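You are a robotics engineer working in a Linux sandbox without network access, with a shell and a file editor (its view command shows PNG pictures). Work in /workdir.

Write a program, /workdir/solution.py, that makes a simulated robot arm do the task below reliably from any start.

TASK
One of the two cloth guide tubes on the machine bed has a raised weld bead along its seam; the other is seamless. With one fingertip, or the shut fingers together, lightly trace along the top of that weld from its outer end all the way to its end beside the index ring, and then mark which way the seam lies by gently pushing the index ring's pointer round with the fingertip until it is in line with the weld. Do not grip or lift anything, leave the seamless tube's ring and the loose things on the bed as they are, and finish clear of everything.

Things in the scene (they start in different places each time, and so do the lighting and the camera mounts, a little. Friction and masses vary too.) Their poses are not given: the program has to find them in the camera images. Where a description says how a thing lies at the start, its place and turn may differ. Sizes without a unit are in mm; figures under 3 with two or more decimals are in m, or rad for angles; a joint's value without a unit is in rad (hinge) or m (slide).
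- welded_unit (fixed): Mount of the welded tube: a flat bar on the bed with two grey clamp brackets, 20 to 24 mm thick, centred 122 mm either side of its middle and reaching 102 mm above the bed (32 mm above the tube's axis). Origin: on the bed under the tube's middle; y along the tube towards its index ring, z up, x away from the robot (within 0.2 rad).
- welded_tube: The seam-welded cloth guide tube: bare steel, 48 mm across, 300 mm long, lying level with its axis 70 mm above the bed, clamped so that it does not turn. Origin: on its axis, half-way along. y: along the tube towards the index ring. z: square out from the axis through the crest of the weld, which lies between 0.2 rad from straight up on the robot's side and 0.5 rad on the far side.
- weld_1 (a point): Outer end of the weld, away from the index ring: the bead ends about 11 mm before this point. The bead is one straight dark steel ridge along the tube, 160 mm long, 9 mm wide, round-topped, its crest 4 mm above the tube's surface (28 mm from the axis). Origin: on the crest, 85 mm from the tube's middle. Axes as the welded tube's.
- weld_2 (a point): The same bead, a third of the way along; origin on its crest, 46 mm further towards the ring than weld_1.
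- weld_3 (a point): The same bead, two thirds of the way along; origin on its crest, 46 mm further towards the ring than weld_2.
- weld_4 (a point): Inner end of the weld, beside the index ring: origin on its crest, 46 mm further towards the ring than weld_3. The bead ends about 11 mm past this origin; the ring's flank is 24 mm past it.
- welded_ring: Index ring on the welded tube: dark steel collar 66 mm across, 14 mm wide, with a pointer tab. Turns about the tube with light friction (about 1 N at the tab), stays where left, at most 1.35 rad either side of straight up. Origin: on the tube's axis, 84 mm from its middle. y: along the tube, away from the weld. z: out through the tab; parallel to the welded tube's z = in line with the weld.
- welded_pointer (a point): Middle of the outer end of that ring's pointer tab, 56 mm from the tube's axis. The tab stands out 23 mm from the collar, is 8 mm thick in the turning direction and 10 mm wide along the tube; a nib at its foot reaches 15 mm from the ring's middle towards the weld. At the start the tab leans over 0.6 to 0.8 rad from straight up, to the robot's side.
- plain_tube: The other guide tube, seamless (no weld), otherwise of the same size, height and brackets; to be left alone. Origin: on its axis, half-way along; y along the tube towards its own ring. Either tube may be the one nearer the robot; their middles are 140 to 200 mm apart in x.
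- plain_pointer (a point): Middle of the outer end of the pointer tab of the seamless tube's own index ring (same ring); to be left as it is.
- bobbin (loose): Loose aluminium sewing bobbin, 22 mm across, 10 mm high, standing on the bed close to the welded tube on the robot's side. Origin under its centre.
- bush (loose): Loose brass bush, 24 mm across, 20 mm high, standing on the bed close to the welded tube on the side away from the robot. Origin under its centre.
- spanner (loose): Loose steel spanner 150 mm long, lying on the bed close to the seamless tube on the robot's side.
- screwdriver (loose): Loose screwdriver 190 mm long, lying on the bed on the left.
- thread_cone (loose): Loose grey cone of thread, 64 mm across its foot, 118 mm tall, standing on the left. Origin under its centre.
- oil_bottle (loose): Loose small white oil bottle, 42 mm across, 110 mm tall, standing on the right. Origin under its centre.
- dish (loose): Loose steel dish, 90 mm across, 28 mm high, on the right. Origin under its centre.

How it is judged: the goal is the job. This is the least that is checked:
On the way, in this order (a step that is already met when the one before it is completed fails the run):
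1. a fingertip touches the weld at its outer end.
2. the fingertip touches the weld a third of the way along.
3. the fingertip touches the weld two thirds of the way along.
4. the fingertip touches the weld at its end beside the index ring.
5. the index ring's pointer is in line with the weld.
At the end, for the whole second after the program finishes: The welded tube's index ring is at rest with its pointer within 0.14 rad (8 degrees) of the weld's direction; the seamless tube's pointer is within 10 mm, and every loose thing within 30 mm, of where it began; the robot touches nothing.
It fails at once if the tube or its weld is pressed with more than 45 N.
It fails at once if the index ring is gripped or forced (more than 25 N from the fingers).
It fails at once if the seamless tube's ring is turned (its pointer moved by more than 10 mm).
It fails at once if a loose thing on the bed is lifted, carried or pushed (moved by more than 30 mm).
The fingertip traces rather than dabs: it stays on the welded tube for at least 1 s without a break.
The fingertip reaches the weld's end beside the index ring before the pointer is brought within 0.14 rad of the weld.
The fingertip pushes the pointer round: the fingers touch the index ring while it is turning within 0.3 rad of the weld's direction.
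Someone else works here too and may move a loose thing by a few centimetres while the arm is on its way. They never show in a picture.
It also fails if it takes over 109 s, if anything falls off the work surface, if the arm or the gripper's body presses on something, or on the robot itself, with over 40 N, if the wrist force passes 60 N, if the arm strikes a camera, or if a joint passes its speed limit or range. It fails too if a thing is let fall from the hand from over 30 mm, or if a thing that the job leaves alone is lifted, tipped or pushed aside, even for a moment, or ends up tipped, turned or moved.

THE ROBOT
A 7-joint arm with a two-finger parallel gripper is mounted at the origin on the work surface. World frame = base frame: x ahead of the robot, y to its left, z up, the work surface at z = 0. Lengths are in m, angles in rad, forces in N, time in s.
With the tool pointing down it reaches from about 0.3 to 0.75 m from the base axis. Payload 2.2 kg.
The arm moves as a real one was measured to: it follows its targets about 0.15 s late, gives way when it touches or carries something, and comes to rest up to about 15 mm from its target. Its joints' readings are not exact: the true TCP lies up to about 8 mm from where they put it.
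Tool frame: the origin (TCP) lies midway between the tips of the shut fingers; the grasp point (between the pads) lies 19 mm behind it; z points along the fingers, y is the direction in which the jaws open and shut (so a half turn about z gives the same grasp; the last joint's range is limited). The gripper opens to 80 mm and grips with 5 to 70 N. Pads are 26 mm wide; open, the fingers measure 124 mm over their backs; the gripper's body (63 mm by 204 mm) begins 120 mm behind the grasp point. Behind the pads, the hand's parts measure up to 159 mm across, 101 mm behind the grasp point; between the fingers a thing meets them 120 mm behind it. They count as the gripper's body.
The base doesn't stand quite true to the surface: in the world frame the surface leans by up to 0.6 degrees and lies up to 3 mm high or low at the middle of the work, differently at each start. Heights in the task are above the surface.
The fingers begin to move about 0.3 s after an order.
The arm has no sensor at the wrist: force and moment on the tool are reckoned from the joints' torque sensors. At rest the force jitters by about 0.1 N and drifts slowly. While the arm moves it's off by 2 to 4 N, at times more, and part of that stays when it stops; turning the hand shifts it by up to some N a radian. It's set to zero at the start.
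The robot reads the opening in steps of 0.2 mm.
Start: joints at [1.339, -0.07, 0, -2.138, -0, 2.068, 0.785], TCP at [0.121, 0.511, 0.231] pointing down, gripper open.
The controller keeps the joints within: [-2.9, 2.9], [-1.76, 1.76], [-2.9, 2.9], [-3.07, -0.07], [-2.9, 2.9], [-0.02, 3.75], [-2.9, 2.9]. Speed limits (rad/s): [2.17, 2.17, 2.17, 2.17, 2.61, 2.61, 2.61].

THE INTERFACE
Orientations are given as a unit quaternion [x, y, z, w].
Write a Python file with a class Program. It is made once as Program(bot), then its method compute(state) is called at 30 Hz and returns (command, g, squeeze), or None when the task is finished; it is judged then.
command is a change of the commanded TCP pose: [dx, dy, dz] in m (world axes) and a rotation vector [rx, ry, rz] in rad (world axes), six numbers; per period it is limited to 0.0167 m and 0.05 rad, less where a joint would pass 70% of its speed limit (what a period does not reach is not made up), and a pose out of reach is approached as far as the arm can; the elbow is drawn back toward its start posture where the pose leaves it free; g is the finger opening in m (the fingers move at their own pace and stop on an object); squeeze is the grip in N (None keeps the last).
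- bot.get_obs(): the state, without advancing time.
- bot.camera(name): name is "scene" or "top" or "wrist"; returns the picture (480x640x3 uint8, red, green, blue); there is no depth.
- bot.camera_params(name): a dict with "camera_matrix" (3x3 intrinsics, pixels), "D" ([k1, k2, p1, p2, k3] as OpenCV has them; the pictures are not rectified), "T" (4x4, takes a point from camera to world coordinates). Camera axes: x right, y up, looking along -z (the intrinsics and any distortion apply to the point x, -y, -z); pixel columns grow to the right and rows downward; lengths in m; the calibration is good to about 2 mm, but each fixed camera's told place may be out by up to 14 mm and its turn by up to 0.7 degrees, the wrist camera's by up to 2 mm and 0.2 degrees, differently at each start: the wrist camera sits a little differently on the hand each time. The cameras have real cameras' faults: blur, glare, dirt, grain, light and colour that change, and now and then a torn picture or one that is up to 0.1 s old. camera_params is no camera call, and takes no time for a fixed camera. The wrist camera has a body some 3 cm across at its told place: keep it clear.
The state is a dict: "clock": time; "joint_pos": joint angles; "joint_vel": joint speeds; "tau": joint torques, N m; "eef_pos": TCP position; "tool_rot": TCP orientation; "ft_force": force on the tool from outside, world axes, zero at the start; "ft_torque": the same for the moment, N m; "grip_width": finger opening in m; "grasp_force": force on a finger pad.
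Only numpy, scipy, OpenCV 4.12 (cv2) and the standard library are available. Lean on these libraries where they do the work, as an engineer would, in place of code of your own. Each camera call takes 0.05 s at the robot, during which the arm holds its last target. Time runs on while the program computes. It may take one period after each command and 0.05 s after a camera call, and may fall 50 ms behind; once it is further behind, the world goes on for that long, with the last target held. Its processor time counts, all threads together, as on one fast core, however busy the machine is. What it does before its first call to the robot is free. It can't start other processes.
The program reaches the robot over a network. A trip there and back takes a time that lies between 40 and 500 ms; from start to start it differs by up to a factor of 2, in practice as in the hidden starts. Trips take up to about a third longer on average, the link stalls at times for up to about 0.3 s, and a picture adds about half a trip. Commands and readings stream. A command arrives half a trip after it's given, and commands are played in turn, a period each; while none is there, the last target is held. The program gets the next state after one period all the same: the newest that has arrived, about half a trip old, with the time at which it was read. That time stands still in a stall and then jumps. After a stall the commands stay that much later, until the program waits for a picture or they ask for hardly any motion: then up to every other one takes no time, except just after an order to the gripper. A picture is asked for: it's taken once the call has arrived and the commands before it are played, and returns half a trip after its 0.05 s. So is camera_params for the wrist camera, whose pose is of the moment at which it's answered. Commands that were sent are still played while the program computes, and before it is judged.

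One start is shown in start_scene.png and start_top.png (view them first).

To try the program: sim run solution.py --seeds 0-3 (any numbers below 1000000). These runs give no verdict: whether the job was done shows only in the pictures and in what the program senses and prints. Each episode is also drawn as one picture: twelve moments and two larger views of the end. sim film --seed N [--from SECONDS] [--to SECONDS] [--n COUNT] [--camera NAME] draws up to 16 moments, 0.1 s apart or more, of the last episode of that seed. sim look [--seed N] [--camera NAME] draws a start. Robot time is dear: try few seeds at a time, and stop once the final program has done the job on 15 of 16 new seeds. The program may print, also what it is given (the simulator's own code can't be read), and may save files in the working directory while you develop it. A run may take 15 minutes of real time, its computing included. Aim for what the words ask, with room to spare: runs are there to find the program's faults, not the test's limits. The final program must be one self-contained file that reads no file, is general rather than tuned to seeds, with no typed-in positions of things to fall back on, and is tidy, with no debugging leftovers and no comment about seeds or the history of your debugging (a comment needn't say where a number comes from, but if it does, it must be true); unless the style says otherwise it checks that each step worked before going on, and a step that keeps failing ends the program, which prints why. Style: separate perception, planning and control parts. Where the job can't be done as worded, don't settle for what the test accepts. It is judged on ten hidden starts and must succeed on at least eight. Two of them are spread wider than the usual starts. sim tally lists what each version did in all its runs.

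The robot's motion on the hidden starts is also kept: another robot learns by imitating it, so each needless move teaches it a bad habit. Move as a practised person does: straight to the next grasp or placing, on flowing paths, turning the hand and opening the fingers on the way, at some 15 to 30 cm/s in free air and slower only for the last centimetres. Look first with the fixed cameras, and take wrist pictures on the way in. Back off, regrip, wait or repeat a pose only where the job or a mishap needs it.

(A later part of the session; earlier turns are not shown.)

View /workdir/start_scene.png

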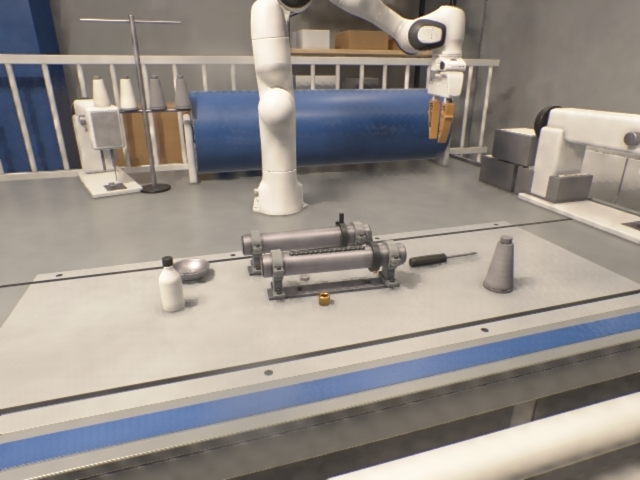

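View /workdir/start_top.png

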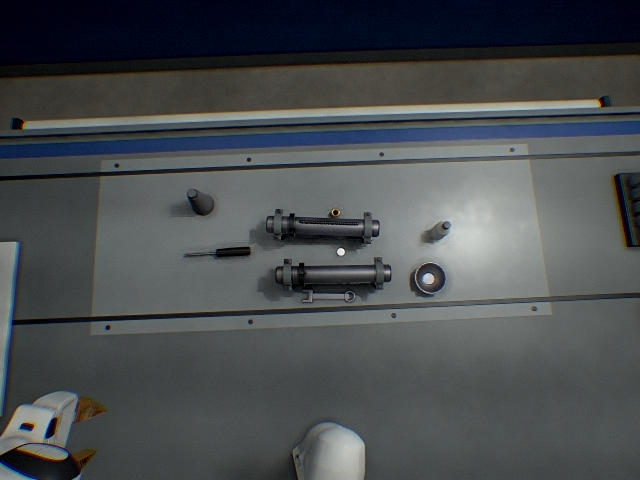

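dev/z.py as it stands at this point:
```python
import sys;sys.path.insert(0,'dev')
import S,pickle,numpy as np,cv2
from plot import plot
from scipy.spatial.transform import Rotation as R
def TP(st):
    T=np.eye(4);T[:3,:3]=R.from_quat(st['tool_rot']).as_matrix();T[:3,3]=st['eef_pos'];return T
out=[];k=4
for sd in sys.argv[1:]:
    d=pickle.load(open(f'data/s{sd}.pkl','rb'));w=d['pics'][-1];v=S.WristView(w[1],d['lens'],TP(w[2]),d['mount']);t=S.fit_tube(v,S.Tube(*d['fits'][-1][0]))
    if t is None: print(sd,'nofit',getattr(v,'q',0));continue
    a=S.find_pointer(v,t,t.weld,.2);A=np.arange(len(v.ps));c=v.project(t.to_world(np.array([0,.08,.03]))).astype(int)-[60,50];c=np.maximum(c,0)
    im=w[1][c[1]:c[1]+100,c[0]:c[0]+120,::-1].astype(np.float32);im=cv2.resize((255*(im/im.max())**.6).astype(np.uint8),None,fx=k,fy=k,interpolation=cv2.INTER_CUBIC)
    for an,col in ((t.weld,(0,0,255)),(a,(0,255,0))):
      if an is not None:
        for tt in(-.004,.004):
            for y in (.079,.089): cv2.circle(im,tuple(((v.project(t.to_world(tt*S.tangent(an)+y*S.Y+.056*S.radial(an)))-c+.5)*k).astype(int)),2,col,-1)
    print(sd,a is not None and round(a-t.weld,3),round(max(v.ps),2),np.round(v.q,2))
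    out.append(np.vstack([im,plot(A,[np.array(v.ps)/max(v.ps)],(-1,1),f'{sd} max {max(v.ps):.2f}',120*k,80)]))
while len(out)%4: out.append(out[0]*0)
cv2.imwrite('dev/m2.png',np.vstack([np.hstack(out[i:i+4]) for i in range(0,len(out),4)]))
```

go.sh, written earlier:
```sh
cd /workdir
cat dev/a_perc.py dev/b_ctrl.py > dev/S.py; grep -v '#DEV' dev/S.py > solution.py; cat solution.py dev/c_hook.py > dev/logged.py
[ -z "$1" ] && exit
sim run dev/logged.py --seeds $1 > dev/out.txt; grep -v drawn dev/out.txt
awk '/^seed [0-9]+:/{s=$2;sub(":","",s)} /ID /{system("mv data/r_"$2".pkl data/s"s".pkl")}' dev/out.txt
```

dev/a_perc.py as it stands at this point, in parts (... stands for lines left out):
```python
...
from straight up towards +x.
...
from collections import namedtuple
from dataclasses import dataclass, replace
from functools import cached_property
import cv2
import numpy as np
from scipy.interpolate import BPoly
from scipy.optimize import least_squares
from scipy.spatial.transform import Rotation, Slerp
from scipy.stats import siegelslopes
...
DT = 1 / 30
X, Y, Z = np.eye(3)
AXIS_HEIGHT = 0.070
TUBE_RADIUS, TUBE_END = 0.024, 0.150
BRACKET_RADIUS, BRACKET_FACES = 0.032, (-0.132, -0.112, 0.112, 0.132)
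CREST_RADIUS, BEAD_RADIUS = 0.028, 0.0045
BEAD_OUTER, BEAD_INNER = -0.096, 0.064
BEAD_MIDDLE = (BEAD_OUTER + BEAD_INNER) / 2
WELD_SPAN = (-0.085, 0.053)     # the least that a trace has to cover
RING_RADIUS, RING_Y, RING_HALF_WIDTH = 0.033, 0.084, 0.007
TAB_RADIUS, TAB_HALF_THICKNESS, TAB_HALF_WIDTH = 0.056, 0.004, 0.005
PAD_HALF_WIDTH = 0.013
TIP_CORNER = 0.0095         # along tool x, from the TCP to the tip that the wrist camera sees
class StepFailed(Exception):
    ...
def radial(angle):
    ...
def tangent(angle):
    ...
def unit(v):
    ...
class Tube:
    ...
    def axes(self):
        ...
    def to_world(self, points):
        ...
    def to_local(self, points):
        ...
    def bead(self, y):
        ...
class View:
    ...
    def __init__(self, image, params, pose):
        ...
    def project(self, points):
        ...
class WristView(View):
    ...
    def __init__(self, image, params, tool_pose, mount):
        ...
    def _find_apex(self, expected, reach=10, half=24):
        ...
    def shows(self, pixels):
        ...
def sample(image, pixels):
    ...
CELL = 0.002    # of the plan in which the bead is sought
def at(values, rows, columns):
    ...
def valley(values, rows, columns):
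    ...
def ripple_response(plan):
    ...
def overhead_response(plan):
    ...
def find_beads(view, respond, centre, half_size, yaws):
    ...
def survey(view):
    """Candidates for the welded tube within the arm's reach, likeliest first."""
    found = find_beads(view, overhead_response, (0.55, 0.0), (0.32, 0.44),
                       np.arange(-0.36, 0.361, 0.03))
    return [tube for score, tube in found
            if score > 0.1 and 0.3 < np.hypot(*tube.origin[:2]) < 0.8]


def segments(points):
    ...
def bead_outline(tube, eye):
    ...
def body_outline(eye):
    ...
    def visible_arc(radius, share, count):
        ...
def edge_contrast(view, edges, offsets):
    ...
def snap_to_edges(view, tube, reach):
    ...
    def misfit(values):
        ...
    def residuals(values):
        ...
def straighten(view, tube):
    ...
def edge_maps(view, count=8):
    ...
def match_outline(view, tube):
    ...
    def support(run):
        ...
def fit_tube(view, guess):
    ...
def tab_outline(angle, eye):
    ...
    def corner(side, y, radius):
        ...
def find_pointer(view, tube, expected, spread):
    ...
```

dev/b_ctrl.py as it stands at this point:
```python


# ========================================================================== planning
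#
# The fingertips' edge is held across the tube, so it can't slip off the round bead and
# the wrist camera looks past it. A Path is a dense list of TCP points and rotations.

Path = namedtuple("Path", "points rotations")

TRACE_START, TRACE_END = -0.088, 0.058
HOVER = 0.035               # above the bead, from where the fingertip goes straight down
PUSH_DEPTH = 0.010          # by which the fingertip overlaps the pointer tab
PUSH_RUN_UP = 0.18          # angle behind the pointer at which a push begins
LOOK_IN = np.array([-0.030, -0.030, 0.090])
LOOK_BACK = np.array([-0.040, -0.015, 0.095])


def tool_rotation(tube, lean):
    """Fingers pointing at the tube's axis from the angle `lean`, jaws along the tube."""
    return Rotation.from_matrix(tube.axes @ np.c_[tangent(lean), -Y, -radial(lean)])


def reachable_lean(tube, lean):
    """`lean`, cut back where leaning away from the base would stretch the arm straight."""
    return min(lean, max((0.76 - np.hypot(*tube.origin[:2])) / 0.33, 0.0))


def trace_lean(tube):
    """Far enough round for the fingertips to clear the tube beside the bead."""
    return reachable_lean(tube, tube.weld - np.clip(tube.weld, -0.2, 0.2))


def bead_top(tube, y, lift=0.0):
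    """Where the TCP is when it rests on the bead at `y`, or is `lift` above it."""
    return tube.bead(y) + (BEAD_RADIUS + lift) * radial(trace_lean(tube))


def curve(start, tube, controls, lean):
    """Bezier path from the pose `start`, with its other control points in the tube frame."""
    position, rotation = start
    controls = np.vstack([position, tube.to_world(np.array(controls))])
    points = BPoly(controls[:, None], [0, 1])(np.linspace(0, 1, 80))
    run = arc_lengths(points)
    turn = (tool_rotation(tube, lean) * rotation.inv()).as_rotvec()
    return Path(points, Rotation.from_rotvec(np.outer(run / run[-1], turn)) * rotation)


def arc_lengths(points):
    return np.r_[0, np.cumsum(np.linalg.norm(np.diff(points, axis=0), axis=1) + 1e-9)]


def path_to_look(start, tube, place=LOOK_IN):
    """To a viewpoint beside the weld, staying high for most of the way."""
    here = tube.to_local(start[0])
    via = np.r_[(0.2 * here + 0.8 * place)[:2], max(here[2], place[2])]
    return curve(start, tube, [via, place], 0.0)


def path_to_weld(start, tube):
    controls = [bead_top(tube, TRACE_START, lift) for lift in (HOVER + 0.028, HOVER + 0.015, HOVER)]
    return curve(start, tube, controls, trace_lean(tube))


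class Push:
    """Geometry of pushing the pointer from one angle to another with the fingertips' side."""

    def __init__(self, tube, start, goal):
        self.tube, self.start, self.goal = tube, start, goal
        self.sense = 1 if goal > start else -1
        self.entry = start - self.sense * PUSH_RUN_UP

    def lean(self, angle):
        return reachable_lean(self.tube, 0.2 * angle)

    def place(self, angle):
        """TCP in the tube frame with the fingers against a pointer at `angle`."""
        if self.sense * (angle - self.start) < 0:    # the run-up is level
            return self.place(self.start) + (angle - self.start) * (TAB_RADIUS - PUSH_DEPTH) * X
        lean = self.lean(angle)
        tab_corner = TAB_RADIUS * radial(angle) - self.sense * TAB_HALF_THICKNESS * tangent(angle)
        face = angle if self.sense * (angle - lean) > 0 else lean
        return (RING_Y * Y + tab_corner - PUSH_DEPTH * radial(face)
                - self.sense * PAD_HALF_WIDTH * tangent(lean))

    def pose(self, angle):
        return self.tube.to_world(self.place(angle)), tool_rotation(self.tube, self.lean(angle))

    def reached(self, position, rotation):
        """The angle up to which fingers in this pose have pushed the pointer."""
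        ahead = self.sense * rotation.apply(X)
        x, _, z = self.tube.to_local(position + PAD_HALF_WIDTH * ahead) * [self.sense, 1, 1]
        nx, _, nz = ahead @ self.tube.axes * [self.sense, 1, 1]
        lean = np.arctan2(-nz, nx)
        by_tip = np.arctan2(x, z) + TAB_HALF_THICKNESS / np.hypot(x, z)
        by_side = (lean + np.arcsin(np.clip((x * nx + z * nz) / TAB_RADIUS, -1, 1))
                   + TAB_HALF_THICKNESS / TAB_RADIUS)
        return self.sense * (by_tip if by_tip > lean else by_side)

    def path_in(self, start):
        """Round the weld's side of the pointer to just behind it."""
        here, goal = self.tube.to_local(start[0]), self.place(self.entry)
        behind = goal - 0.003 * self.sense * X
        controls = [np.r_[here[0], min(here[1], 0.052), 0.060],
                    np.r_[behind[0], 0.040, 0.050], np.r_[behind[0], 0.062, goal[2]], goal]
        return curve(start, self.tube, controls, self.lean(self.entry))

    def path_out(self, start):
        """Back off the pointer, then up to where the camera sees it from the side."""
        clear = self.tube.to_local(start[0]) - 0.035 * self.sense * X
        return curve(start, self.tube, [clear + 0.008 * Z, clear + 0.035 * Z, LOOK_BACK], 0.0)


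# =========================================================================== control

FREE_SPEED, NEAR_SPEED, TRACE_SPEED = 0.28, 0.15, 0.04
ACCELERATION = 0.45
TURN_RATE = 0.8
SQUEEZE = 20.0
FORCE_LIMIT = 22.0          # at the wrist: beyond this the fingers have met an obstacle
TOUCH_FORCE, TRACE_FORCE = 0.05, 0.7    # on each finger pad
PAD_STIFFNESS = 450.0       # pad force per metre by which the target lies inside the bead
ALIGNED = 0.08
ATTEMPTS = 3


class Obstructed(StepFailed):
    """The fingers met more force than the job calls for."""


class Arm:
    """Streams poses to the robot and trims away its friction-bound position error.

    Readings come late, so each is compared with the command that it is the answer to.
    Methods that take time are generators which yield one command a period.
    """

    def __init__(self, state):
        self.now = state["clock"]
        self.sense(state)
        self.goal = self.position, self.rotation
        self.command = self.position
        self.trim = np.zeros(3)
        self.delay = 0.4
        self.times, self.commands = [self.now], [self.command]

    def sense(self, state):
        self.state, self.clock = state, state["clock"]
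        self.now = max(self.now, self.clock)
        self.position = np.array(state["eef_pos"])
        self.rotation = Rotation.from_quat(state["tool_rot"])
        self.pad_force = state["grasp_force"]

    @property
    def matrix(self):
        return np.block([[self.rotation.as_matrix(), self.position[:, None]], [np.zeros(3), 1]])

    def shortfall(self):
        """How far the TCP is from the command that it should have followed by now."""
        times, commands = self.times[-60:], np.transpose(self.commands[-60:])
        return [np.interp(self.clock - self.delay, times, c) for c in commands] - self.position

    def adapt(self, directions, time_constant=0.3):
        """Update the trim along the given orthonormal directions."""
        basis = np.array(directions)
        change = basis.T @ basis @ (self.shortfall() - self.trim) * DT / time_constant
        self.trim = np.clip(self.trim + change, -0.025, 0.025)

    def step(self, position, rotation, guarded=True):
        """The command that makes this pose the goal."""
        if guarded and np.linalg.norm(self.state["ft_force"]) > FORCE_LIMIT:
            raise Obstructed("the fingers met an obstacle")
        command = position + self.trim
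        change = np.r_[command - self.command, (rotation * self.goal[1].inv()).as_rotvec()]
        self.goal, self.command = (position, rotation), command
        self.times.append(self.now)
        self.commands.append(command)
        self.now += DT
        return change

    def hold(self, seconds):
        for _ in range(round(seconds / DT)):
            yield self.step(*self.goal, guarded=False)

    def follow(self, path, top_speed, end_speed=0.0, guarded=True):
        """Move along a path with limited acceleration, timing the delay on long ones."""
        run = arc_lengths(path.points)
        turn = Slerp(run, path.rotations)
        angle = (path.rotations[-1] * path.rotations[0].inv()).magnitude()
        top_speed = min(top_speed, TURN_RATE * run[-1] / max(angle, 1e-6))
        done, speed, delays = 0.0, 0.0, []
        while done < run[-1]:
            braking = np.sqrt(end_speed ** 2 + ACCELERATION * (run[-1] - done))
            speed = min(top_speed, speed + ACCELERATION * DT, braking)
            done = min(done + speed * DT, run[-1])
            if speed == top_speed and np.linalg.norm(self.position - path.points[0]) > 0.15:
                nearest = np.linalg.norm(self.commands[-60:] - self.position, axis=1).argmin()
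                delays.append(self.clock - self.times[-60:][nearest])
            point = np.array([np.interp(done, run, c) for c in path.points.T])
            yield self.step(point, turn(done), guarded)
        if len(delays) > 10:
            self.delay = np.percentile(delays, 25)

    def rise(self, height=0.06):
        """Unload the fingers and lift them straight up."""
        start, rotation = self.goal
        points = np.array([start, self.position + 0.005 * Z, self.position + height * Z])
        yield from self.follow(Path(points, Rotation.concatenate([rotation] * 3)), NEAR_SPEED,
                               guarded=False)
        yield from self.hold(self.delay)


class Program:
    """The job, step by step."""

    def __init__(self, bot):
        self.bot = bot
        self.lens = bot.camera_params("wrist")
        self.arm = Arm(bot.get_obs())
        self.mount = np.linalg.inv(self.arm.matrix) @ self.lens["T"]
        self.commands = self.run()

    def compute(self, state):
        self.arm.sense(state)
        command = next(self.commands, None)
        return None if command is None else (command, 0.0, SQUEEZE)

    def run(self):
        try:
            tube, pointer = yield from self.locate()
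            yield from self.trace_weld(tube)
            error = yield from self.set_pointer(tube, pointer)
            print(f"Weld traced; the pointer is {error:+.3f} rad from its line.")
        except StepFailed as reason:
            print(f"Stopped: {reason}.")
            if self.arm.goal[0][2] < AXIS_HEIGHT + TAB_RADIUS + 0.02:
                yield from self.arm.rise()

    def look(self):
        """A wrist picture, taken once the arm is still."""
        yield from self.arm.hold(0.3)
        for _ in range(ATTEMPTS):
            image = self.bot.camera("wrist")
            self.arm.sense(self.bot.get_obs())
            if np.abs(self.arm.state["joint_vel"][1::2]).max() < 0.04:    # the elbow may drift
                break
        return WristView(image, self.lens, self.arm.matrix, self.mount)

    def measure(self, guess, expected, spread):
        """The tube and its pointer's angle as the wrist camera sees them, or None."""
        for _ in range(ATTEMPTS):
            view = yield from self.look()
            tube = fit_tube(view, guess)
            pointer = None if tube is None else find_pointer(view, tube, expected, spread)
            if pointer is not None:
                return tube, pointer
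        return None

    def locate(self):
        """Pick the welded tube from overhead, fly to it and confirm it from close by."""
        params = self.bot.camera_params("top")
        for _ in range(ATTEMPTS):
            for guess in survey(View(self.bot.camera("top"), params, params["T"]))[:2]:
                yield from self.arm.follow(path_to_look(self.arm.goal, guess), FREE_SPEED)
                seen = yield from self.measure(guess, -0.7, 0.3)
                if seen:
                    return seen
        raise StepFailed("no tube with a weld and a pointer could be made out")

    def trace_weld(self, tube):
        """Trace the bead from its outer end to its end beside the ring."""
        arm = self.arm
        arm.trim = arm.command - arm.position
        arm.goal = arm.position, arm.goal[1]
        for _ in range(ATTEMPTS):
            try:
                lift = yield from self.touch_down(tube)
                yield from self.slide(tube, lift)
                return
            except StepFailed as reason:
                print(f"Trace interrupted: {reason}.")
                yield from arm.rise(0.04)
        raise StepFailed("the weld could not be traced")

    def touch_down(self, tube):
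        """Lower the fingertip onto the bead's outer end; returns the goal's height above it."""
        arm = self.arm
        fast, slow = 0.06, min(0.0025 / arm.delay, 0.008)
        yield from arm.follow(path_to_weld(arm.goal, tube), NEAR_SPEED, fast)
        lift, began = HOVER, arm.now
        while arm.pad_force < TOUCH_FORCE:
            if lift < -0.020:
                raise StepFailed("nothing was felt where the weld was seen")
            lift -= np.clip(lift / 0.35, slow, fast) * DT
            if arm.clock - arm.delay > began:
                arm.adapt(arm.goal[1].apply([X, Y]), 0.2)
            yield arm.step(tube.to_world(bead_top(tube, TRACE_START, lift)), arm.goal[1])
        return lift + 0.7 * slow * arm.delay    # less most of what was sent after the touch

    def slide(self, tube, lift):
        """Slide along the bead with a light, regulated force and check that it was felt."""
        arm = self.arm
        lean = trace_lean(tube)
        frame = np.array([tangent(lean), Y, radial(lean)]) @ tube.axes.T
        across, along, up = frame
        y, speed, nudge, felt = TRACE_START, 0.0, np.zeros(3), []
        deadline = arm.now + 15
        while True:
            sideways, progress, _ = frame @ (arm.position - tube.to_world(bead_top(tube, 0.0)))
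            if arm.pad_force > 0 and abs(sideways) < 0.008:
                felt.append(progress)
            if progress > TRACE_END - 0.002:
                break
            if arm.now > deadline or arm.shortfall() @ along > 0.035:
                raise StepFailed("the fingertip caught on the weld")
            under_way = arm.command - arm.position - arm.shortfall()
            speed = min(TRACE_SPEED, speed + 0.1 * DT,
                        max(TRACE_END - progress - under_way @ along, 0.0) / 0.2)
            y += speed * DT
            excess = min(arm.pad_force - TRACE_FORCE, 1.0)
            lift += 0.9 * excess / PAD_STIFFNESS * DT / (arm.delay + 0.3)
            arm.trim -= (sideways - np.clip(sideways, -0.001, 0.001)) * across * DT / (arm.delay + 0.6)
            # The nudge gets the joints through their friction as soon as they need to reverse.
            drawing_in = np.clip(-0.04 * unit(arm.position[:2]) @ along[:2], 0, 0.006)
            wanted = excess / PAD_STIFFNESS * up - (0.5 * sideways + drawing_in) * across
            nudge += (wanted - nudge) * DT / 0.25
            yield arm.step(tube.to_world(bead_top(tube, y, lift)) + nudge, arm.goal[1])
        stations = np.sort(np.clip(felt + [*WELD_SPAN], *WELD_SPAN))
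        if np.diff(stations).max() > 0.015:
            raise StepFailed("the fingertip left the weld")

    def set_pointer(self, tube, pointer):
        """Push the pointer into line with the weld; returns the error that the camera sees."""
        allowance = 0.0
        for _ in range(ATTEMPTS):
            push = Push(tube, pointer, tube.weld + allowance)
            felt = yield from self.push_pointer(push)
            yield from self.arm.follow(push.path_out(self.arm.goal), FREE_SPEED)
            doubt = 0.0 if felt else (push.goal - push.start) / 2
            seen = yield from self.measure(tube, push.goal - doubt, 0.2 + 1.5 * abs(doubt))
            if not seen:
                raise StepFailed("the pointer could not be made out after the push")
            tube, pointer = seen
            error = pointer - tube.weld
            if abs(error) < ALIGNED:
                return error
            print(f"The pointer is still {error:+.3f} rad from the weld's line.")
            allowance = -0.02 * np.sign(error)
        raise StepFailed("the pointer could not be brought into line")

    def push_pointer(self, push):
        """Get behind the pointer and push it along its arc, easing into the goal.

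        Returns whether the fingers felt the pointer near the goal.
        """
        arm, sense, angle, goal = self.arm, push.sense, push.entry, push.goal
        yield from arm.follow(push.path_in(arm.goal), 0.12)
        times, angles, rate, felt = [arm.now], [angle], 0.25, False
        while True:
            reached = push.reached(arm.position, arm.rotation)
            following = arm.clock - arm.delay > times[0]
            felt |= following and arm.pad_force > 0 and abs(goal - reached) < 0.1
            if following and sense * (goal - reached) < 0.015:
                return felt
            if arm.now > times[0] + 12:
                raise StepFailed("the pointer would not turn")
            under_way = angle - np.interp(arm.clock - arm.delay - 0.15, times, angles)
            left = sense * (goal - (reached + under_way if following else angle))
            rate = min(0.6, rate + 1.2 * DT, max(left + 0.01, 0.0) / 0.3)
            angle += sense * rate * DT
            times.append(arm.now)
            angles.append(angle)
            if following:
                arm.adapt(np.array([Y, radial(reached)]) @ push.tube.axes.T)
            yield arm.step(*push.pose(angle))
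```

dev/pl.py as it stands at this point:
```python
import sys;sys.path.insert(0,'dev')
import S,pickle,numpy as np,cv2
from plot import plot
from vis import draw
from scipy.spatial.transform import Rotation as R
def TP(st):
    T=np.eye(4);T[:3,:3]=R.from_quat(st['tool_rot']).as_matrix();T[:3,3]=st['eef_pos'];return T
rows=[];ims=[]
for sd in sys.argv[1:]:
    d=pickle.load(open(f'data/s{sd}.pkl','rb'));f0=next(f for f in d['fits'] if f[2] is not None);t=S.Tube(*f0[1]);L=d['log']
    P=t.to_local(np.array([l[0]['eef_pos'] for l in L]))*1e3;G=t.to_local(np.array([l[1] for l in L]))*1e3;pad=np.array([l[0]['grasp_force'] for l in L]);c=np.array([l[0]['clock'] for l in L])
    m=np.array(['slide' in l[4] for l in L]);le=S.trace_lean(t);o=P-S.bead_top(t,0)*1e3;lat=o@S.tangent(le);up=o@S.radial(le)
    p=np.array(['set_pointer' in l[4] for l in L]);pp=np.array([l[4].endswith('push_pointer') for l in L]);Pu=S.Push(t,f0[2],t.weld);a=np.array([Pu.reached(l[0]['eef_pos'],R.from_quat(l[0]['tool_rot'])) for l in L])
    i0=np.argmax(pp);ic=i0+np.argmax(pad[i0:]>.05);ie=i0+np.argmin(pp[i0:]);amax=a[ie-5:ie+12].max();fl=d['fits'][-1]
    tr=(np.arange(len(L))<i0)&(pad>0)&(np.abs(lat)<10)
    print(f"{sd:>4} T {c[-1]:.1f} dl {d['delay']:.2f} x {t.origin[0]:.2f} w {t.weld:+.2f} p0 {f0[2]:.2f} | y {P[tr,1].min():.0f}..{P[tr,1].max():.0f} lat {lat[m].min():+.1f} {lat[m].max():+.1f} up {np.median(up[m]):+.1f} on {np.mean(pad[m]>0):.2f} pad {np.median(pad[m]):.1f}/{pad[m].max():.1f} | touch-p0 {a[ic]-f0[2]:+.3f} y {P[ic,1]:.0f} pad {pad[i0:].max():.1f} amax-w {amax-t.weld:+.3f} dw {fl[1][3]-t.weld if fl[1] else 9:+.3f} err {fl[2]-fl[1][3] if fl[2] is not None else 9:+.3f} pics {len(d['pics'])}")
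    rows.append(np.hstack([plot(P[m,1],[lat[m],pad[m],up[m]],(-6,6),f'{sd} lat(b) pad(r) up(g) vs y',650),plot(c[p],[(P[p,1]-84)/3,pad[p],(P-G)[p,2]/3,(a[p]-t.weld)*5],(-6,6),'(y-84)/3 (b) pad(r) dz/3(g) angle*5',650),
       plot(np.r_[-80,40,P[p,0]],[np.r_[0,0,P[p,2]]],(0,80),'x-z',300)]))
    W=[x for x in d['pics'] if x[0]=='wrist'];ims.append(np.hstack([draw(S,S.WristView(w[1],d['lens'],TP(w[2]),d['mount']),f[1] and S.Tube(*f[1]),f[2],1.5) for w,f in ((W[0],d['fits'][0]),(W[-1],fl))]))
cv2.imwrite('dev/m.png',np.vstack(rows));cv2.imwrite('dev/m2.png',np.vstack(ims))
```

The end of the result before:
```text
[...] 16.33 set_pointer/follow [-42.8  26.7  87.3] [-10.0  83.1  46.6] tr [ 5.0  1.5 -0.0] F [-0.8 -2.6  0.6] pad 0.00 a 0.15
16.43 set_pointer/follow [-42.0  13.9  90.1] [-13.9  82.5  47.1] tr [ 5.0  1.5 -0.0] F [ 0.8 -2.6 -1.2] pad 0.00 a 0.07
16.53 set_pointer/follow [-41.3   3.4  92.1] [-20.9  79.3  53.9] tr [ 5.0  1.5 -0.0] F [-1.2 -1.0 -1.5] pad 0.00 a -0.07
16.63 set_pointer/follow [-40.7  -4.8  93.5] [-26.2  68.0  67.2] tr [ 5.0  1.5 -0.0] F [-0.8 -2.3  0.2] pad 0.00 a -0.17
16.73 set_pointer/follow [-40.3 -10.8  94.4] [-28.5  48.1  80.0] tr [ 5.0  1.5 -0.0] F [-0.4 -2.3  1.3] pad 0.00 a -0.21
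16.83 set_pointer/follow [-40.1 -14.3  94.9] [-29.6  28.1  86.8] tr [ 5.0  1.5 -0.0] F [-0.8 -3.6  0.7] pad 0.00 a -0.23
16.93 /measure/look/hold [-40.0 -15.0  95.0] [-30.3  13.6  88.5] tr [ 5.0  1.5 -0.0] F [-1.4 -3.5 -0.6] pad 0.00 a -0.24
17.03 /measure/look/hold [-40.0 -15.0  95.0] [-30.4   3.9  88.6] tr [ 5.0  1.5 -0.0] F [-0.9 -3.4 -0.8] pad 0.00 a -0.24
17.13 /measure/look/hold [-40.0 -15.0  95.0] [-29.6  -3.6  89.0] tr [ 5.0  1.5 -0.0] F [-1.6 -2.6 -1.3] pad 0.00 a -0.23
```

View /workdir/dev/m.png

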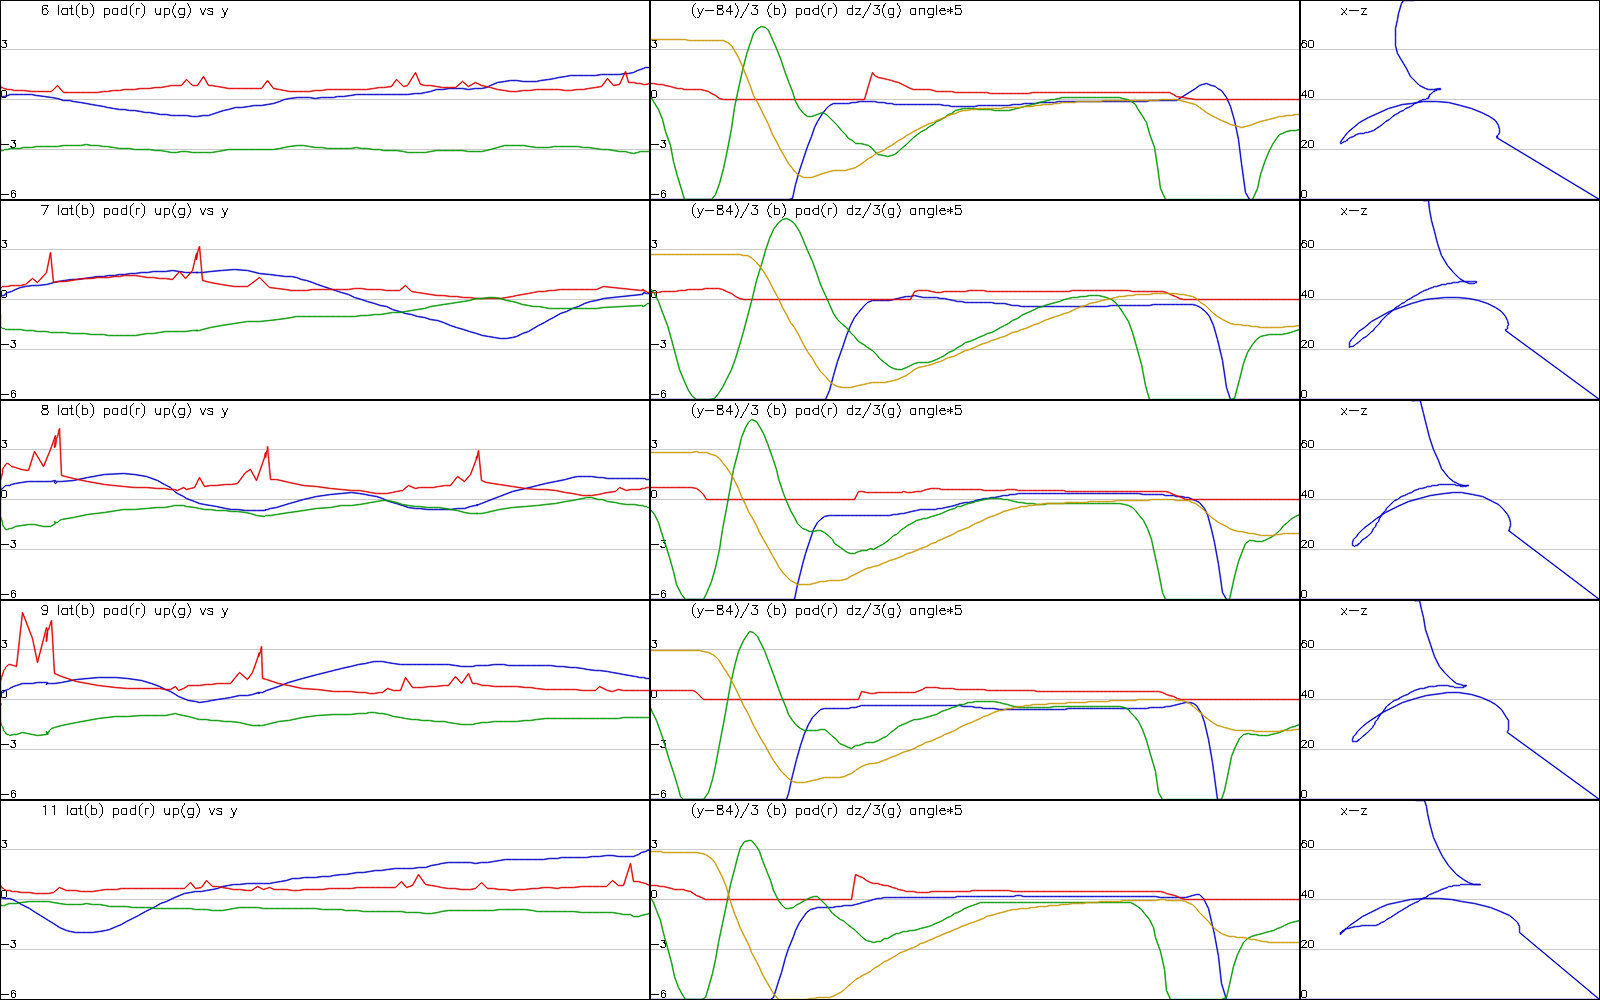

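```bash
cd /workdir; python3 - <<'E'
def rep(a,b):
    global s
    assert s.count(a)==1,a
    s=s.replace(a,b)
def cut(a,b,new=''):
    global s
    i=s.index(a);j=s.index(b,i);s=s[:i]+new+s[j:]
s=open('dev/a_perc.py').read()
rep("np.arange(-0.36, 0.361, 0.03)","np.arange(-0.39, 0.391, 0.03)")
rep("if score > 0.1 and 0.3","if score > max(0.08, 0.5 * found[0][0]) and 0.3")
open('dev/a_perc.py','w').write(s)
s=open('dev/b_ctrl.py').read()
rep("    return min(lean, max((0.76 - np.hypot(*tube.origin[:2])) / 0.33, 0.0))","    distance = max(np.hypot(*tube.to_world(y * Y)[:2]) for y in (TRACE_START, RING_Y))\n    return min(lean, max((0.77 - distance) / 0.33, -0.1))")
rep("LOOK_IN = np.array([-0.030, -0.030, 0.090])\nLOOK_BACK = np.array([-0.040, -0.015, 0.095])",
"""# Places of the TCP in the tube frame for wrist pictures.
LOOK_IN = np.array([-0.030, -0.030, 0.090])
LOOK_AGAIN = np.array([-0.010, 0.010, 0.120])
LOOK_BACK = np.array([-0.040, -0.015, 0.100])""")
rep("tube, place=LOOK_IN)","tube, place)")
rep("def path_to_look",'''def straight(start, end):
    """Path from one pose to another."""
    return Path(np.array([start[0], end[0]]), Rotation.concatenate([start[1], end[1]]))


def path_to_look''')
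rep('''        self.now = state["clock"]
''','''        self.now = state["clock"]   # runs on while the link stalls
        self.usual_delay, self.backlog = 0.4, 0.0
''')
rep("        self.delay = 0.4\n","")
rep("        self.now = max(self.now, self.clock)\n","        self.now = max(self.now, self.clock)\n        self.backlog = max(self.backlog, self.now - self.clock)\n")
rep("    @property\n    def matrix",'''    @property
    def delay(self):
        """From a command to the reading that shows it; longer after the link has stalled."""
        return self.usual_delay + self.backlog

    @property
    def matrix''')
rep("self.times[-60:][nearest])","self.times[-60:][nearest] - self.backlog)")
rep("self.delay = np.percentile(delays, 25)","self.usual_delay = max(np.median(delays), 0.2)")
rep('''            self.arm.sense(self.bot.get_obs())
''','''            self.arm.sense(self.bot.get_obs())
            self.arm.backlog = 0.0
''')
cut("    def measure","    def trace_weld",'''    def measure(self, guess, expected, spread):
        """The tube and its pointer's angle as the wrist camera sees them, or None."""
        for _ in range(2):
            view = yield from self.look()
            tube = fit_tube(view, guess)
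            pointer = None if tube is None else find_pointer(view, tube, expected, spread)
            if pointer is not None:
                return tube, pointer
        return None

    def locate(self):
        """Pick the welded tube from overhead, fly to it and confirm it from close by."""
        arm, home = self.arm, self.arm.goal
        params = self.bot.camera_params("top")
        for viewpoint in (LOOK_IN, LOOK_AGAIN, LOOK_BACK):
            for guess in survey(View(self.bot.camera("top"), params, params["T"]))[:2]:
                yield from arm.follow(path_to_look(arm.goal, guess, viewpoint), FREE_SPEED)
                seen = yield from self.measure(guess, *POINTER_RANGE)
                if seen:
                    return seen
            print("No weld confirmed; clearing the overhead camera's view.")
            yield from arm.follow(straight(arm.goal, home), FREE_SPEED)
        raise StepFailed("no tube with a weld and a pointer could be made out")

''')
rep("ALIGNED = 0.08","POINTER_RANGE = -0.7, 0.3   # middle and half-width of where the pointer is sought at first\nALIGNED = 0.08")
rep("y, speed, nudge, felt = TRACE_START, 0.0, np.zeros(3), []","y, speed, nudge, lost_at = TRACE_START, 0.0, np.zeros(3), np.inf")
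rep('''            if arm.pad_force > 0 and abs(sideways) < 0.008:
                felt.append(progress)
''','''            on_bead = arm.pad_force > 0 and abs(sideways) < 0.008
            lost_at = np.inf if on_bead else min(lost_at, progress)
            if progress - lost_at > 0.015:
                raise StepFailed("the fingertip left the weld")
''')
rep("            if progress > TRACE_END - 0.002:\n                break","            if on_bead and progress > TRACE_END - 0.002:\n                return")
cut("        stations = ","\n    def set_pointer")
rep(" and check that it was felt.",", checking that it stays felt.")
rep("        return lift + 0.7","        if abs(tube.to_local(arm.position)[1] - TRACE_START) > 0.008:\n            raise StepFailed(\"the fingertip missed the weld's outer end\")\n        return lift + 0.7")
cut("    def set_pointer","    def push_pointer",'''    def set_pointer(self, tube, pointer):
        """Push the pointer into line with the weld, and check it by touch and by sight."""
        arm, allowance = self.arm, 0.0
        for _ in range(ATTEMPTS):
            push = Push(tube, pointer, tube.weld + allowance)
            try:
                felt = yield from self.push_pointer(push)
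                yield from arm.follow(push.path_out(arm.goal), FREE_SPEED)
            except StepFailed as reason:
                print(f"Push interrupted: {reason}.")
                felt = False
                yield from arm.rise()
                yield from arm.follow(path_to_look(arm.goal, tube, LOOK_BACK), NEAR_SPEED)
            doubt = 0.0 if felt else (push.goal - push.start) / 2
            seen = yield from self.measure(tube, push.goal - doubt, 0.2 + 1.5 * abs(doubt))
            if not seen:
                raise StepFailed("the pointer could not be made out after the push"
                                 + (", though it was felt in line with the weld" if felt else ""))
            tube, pointer = seen
            error = pointer - tube.weld
            print(f"The pointer is {error:+.3f} rad from the weld's line.")
            if abs(error) < ALIGNED:
                return
            allowance = -0.02 * np.sign(error)
        raise StepFailed("the pointer could not be brought into line")

''')
rep('''            error = yield from self.set_pointer(tube, pointer)
            print(f"Weld traced; the pointer is {error:+.3f} rad from its line.")''','''            yield from self.set_pointer(tube, pointer)
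            print("Done: weld traced and pointer set.")''')
rep("(goal - reached) < 0.015","(goal - reached) < 0.025");rep("max(left + 0.01, 0.0)","max(left + 0.005, 0.0)")
cut("class Obstructed","class Arm");rep("raise Obstructed","raise StepFailed")
open('dev/b_ctrl.py','w').write(s)
E
sed -i '/^WELD_SPAN/d' dev/a_perc.py
cat >> dev/pl.py <<'E'
for sd in sys.argv[1:]:
    d=pickle.load(open(f'data/s{sd}.pkl','rb'));o=[]
    for w,f,e in ((d['pics'][1],d['fits'][0],0),(d['pics'][-1],d['fits'][-1],1)):
        v=S.WristView(w[1],d['lens'],TP(w[2]),d['mount']);t=S.fit_tube(v,S.Tube(*f[0]))
        if t: S.find_pointer(v,t,*((t.weld,.2) if e else (-.7,.3)));o+=[v.q[0],v.q[2],max(v.ps)-np.median(v.ps)]
    L=d['log'];q=np.array([l[0]['joint_pos'] for l in L])
    print(sd,np.round(o,2),'stall %.2f'%max(l[5]-l[0]['clock']-1/30 for l in L),'q4',q[:,3].min().round(2),q[:,3].max().round(2),'top err',((d['fits'][0][0][0]-t.origin)*1e3).round())
E
bash dev/go.sh 7,10,27,94,98,178,168,127 && python3 dev/pl.py 7 10 27 94 98 178 168 127 && python3 dev/z.py 7 10 27 94 98 178 168 127 >/dev/null
```

View /workdir/dev/m.png

View /workdir/dev/m2.png

```text
seed 7: ran (20.35 s, 0.36 s of it while the program computed)
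  peaks (forces smoothed over 0.04 s; joint_speed as a share of its limit): {'wrist_N': 5.56, 'joint_speed': 0.34}
  printed:
    The pointer is -0.028 rad from the weld's line.
    Done: weld traced and pointer set.
    ID 51732
seed 10: ran (20.44 s, 0.41 s of it while the program computed)
  peaks (forces smoothed over 0.04 s; joint_speed as a share of its limit): {'wrist_N': 4.97, 'joint_speed': 0.48}
  printed:
    The pointer is +0.012 rad from the weld's line.
    Done: weld traced and pointer set.
    ID 61225
seed 27: ran (21.11 s, 0.37 s of it while the program computed)
  peaks (forces smoothed over 0.04 s; joint_speed as a share of its limit): {'wrist_N': 3.91, 'joint_speed': 0.75}
  printed:
    The pointer is -0.022 rad from the weld's line.
    Done: weld traced and pointer set.
    ID 64788
seed 94: ran (21.32 s, 0.3 s of it while the program computed)
  peaks (forces smoothed over 0.04 s; joint_speed as a share of its limit): {'wrist_N': 4.61, 'joint_speed': 0.6}
  printed:
    The pointer is +0.035 rad from the weld's line.
    Done: weld traced and pointer set.
    ID 82140
seed 98: ran (19.44 s, 0.46 s of it while the program computed)
  peaks (forces smoothed over 0.04 s; joint_speed as a share of its limit): {'wrist_N': 4.73, 'joint_speed': 0.36}
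  printed:
    The pointer is +0.022 rad from the weld's line.
    Done: weld traced and pointer set.
    ID 15651
seed 178: ran (18.57 s, 0.35 s of it while the program computed)
  peaks (forces smoothed over 0.04 s; joint_speed as a share of its limit): {'wrist_N': 6.23, 'joint_speed': 0.35}
  printed:
    The pointer is -0.015 rad from the weld's line.
    Done: weld traced and pointer set.
    ID 66333
seed 168: ran (19.16 s, 0.4 s of it while the program computed)
  peaks (forces smoothed over 0.04 s; joint_speed as a share of its limit): {'wrist_N': 5.82, 'joint_speed': 0.34}
  printed:
    The pointer is +0.017 rad from the weld's line.
    Done: weld traced and pointer set.
    ID 72631
seed 127: ran (19.64 s, 0.35 s of it while the program computed)
  peaks (forces smoothed over 0.04 s; joint_speed as a share of its limit): {'wrist_N': 7.57, 'joint_speed': 0.34}
  printed:
    The pointer is -0.016 rad from the weld's line.
    Done: weld traced and pointer set.
    ID 81564
8 run
   7 T 18.6 dl 0.36 x 0.58 w +0.09 p0 -0.76 | y -87..58 lat -2.4 +1.9 up -1.0 on 1.00 pad 0.6/3.1 | touch-p0 +0.017 y 85 pad 0.7 amax-w -0.004 dw +0.028 err -0.028 pics 3
  10 T 18.5 dl 0.42 x 0.55 w +0.43 p0 -0.64 | y -87..58 lat -2.8 +2.5 up -0.7 on 1.00 pad 0.7/2.8 | touch-p0 +0.008 y 81 pad 0.6 amax-w -0.008 dw +0.003 err +0.012 pics 3
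  27 T 19.0 dl 0.44 x 0.70 w +0.45 p0 -0.72 | y -88..58 lat -4.8 +3.9 up +0.1 on 1.00 pad 0.7/2.0 | touch-p0 +0.030 y 66 pad 0.7 amax-w -0.006 dw +0.012 err -0.022 pics 3
  94 T 19.1 dl 0.49 x 0.65 w +0.43 p0 -0.72 | y -88..57 lat -4.2 +2.5 up -0.4 on 0.92 pad 0.6/2.5 | touch-p0 -0.029 y 82 pad 0.7 amax-w -0.008 dw -0.000 err +0.035 pics 3
  98 T 17.5 dl 0.36 x 0.64 w +0.04 p0 -0.77 | y -87..58 lat -2.3 +3.0 up -1.6 on 1.00 pad 0.7/2.7 | touch-p0 -0.039 y 83 pad 0.6 amax-w -0.006 dw -0.012 err +0.022 pics 3
 178 T 16.8 dl 0.36 x 0.62 w -0.05 p0 -0.64 | y -86..57 lat -0.3 +2.1 up -0.4 on 1.00 pad 0.8/3.6 | touch-p0 -0.010 y 83 pad 0.7 amax-w -0.014 dw -0.005 err -0.015 pics 3
 168 T 17.4 dl 0.36 x 0.59 w +0.06 p0 -0.65 | y -86..62 lat -0.8 +1.2 up -0.4 on 1.00 pad 1.0/3.1 | touch-p0 -0.015 y 78 pad 0.6 amax-w -0.012 dw +0.003 err +0.017 pics 3
 127 T 17.6 dl 0.46 x 0.60 w -0.19 p0 -0.64 | y -86..58 lat -1.4 +1.6 up +0.4 on 1.00 pad 0.8/4.3 | touch-p0 +0.041 y 77 pad 0.6 amax-w -0.014 dw -0.014 err -0.016 pics 3
7 [0.6  0.82 0.41 0.59 0.82 0.4 ] stall 0.32 q4 -2.49 -2.03 top err [-2. -1. -6.]
10 [0.6  0.83 0.56 0.6  0.82 0.32] stall 0.47 q4 -2.48 -1.8 top err [ 6. -7. -4.]
27 [0.59 0.81 0.43 0.58 0.85 0.43] stall 0.54 q4 -2.42 -0.93 top err [18. -4. -7.]
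94 [0.6  0.84 0.49 0.6  0.77 0.34] stall 0.62 q4 -2.39 -1.29 top err [  4. -11.  -4.]
98 [0.6  0.86 0.42 0.6  0.81 0.42] stall 0.38 q4 -2.36 -1.77 top err [-9.  0. -6.]
178 [0.6  0.84 0.5  0.6  0.84 0.31] stall 0.33 q4 -2.46 -1.86 top err [-20.   6.  -4.]
168 [0.59 0.81 0.58 0.6  0.84 0.44] stall 0.31 q4 -2.52 -1.91 top err [-6. -2. -5.]
127 [0.6  0.82 0.47 0.6  0.86 0.41] stall 0.48 q4 -2.5 -1.88 top err [-5. 12. -1.]
```

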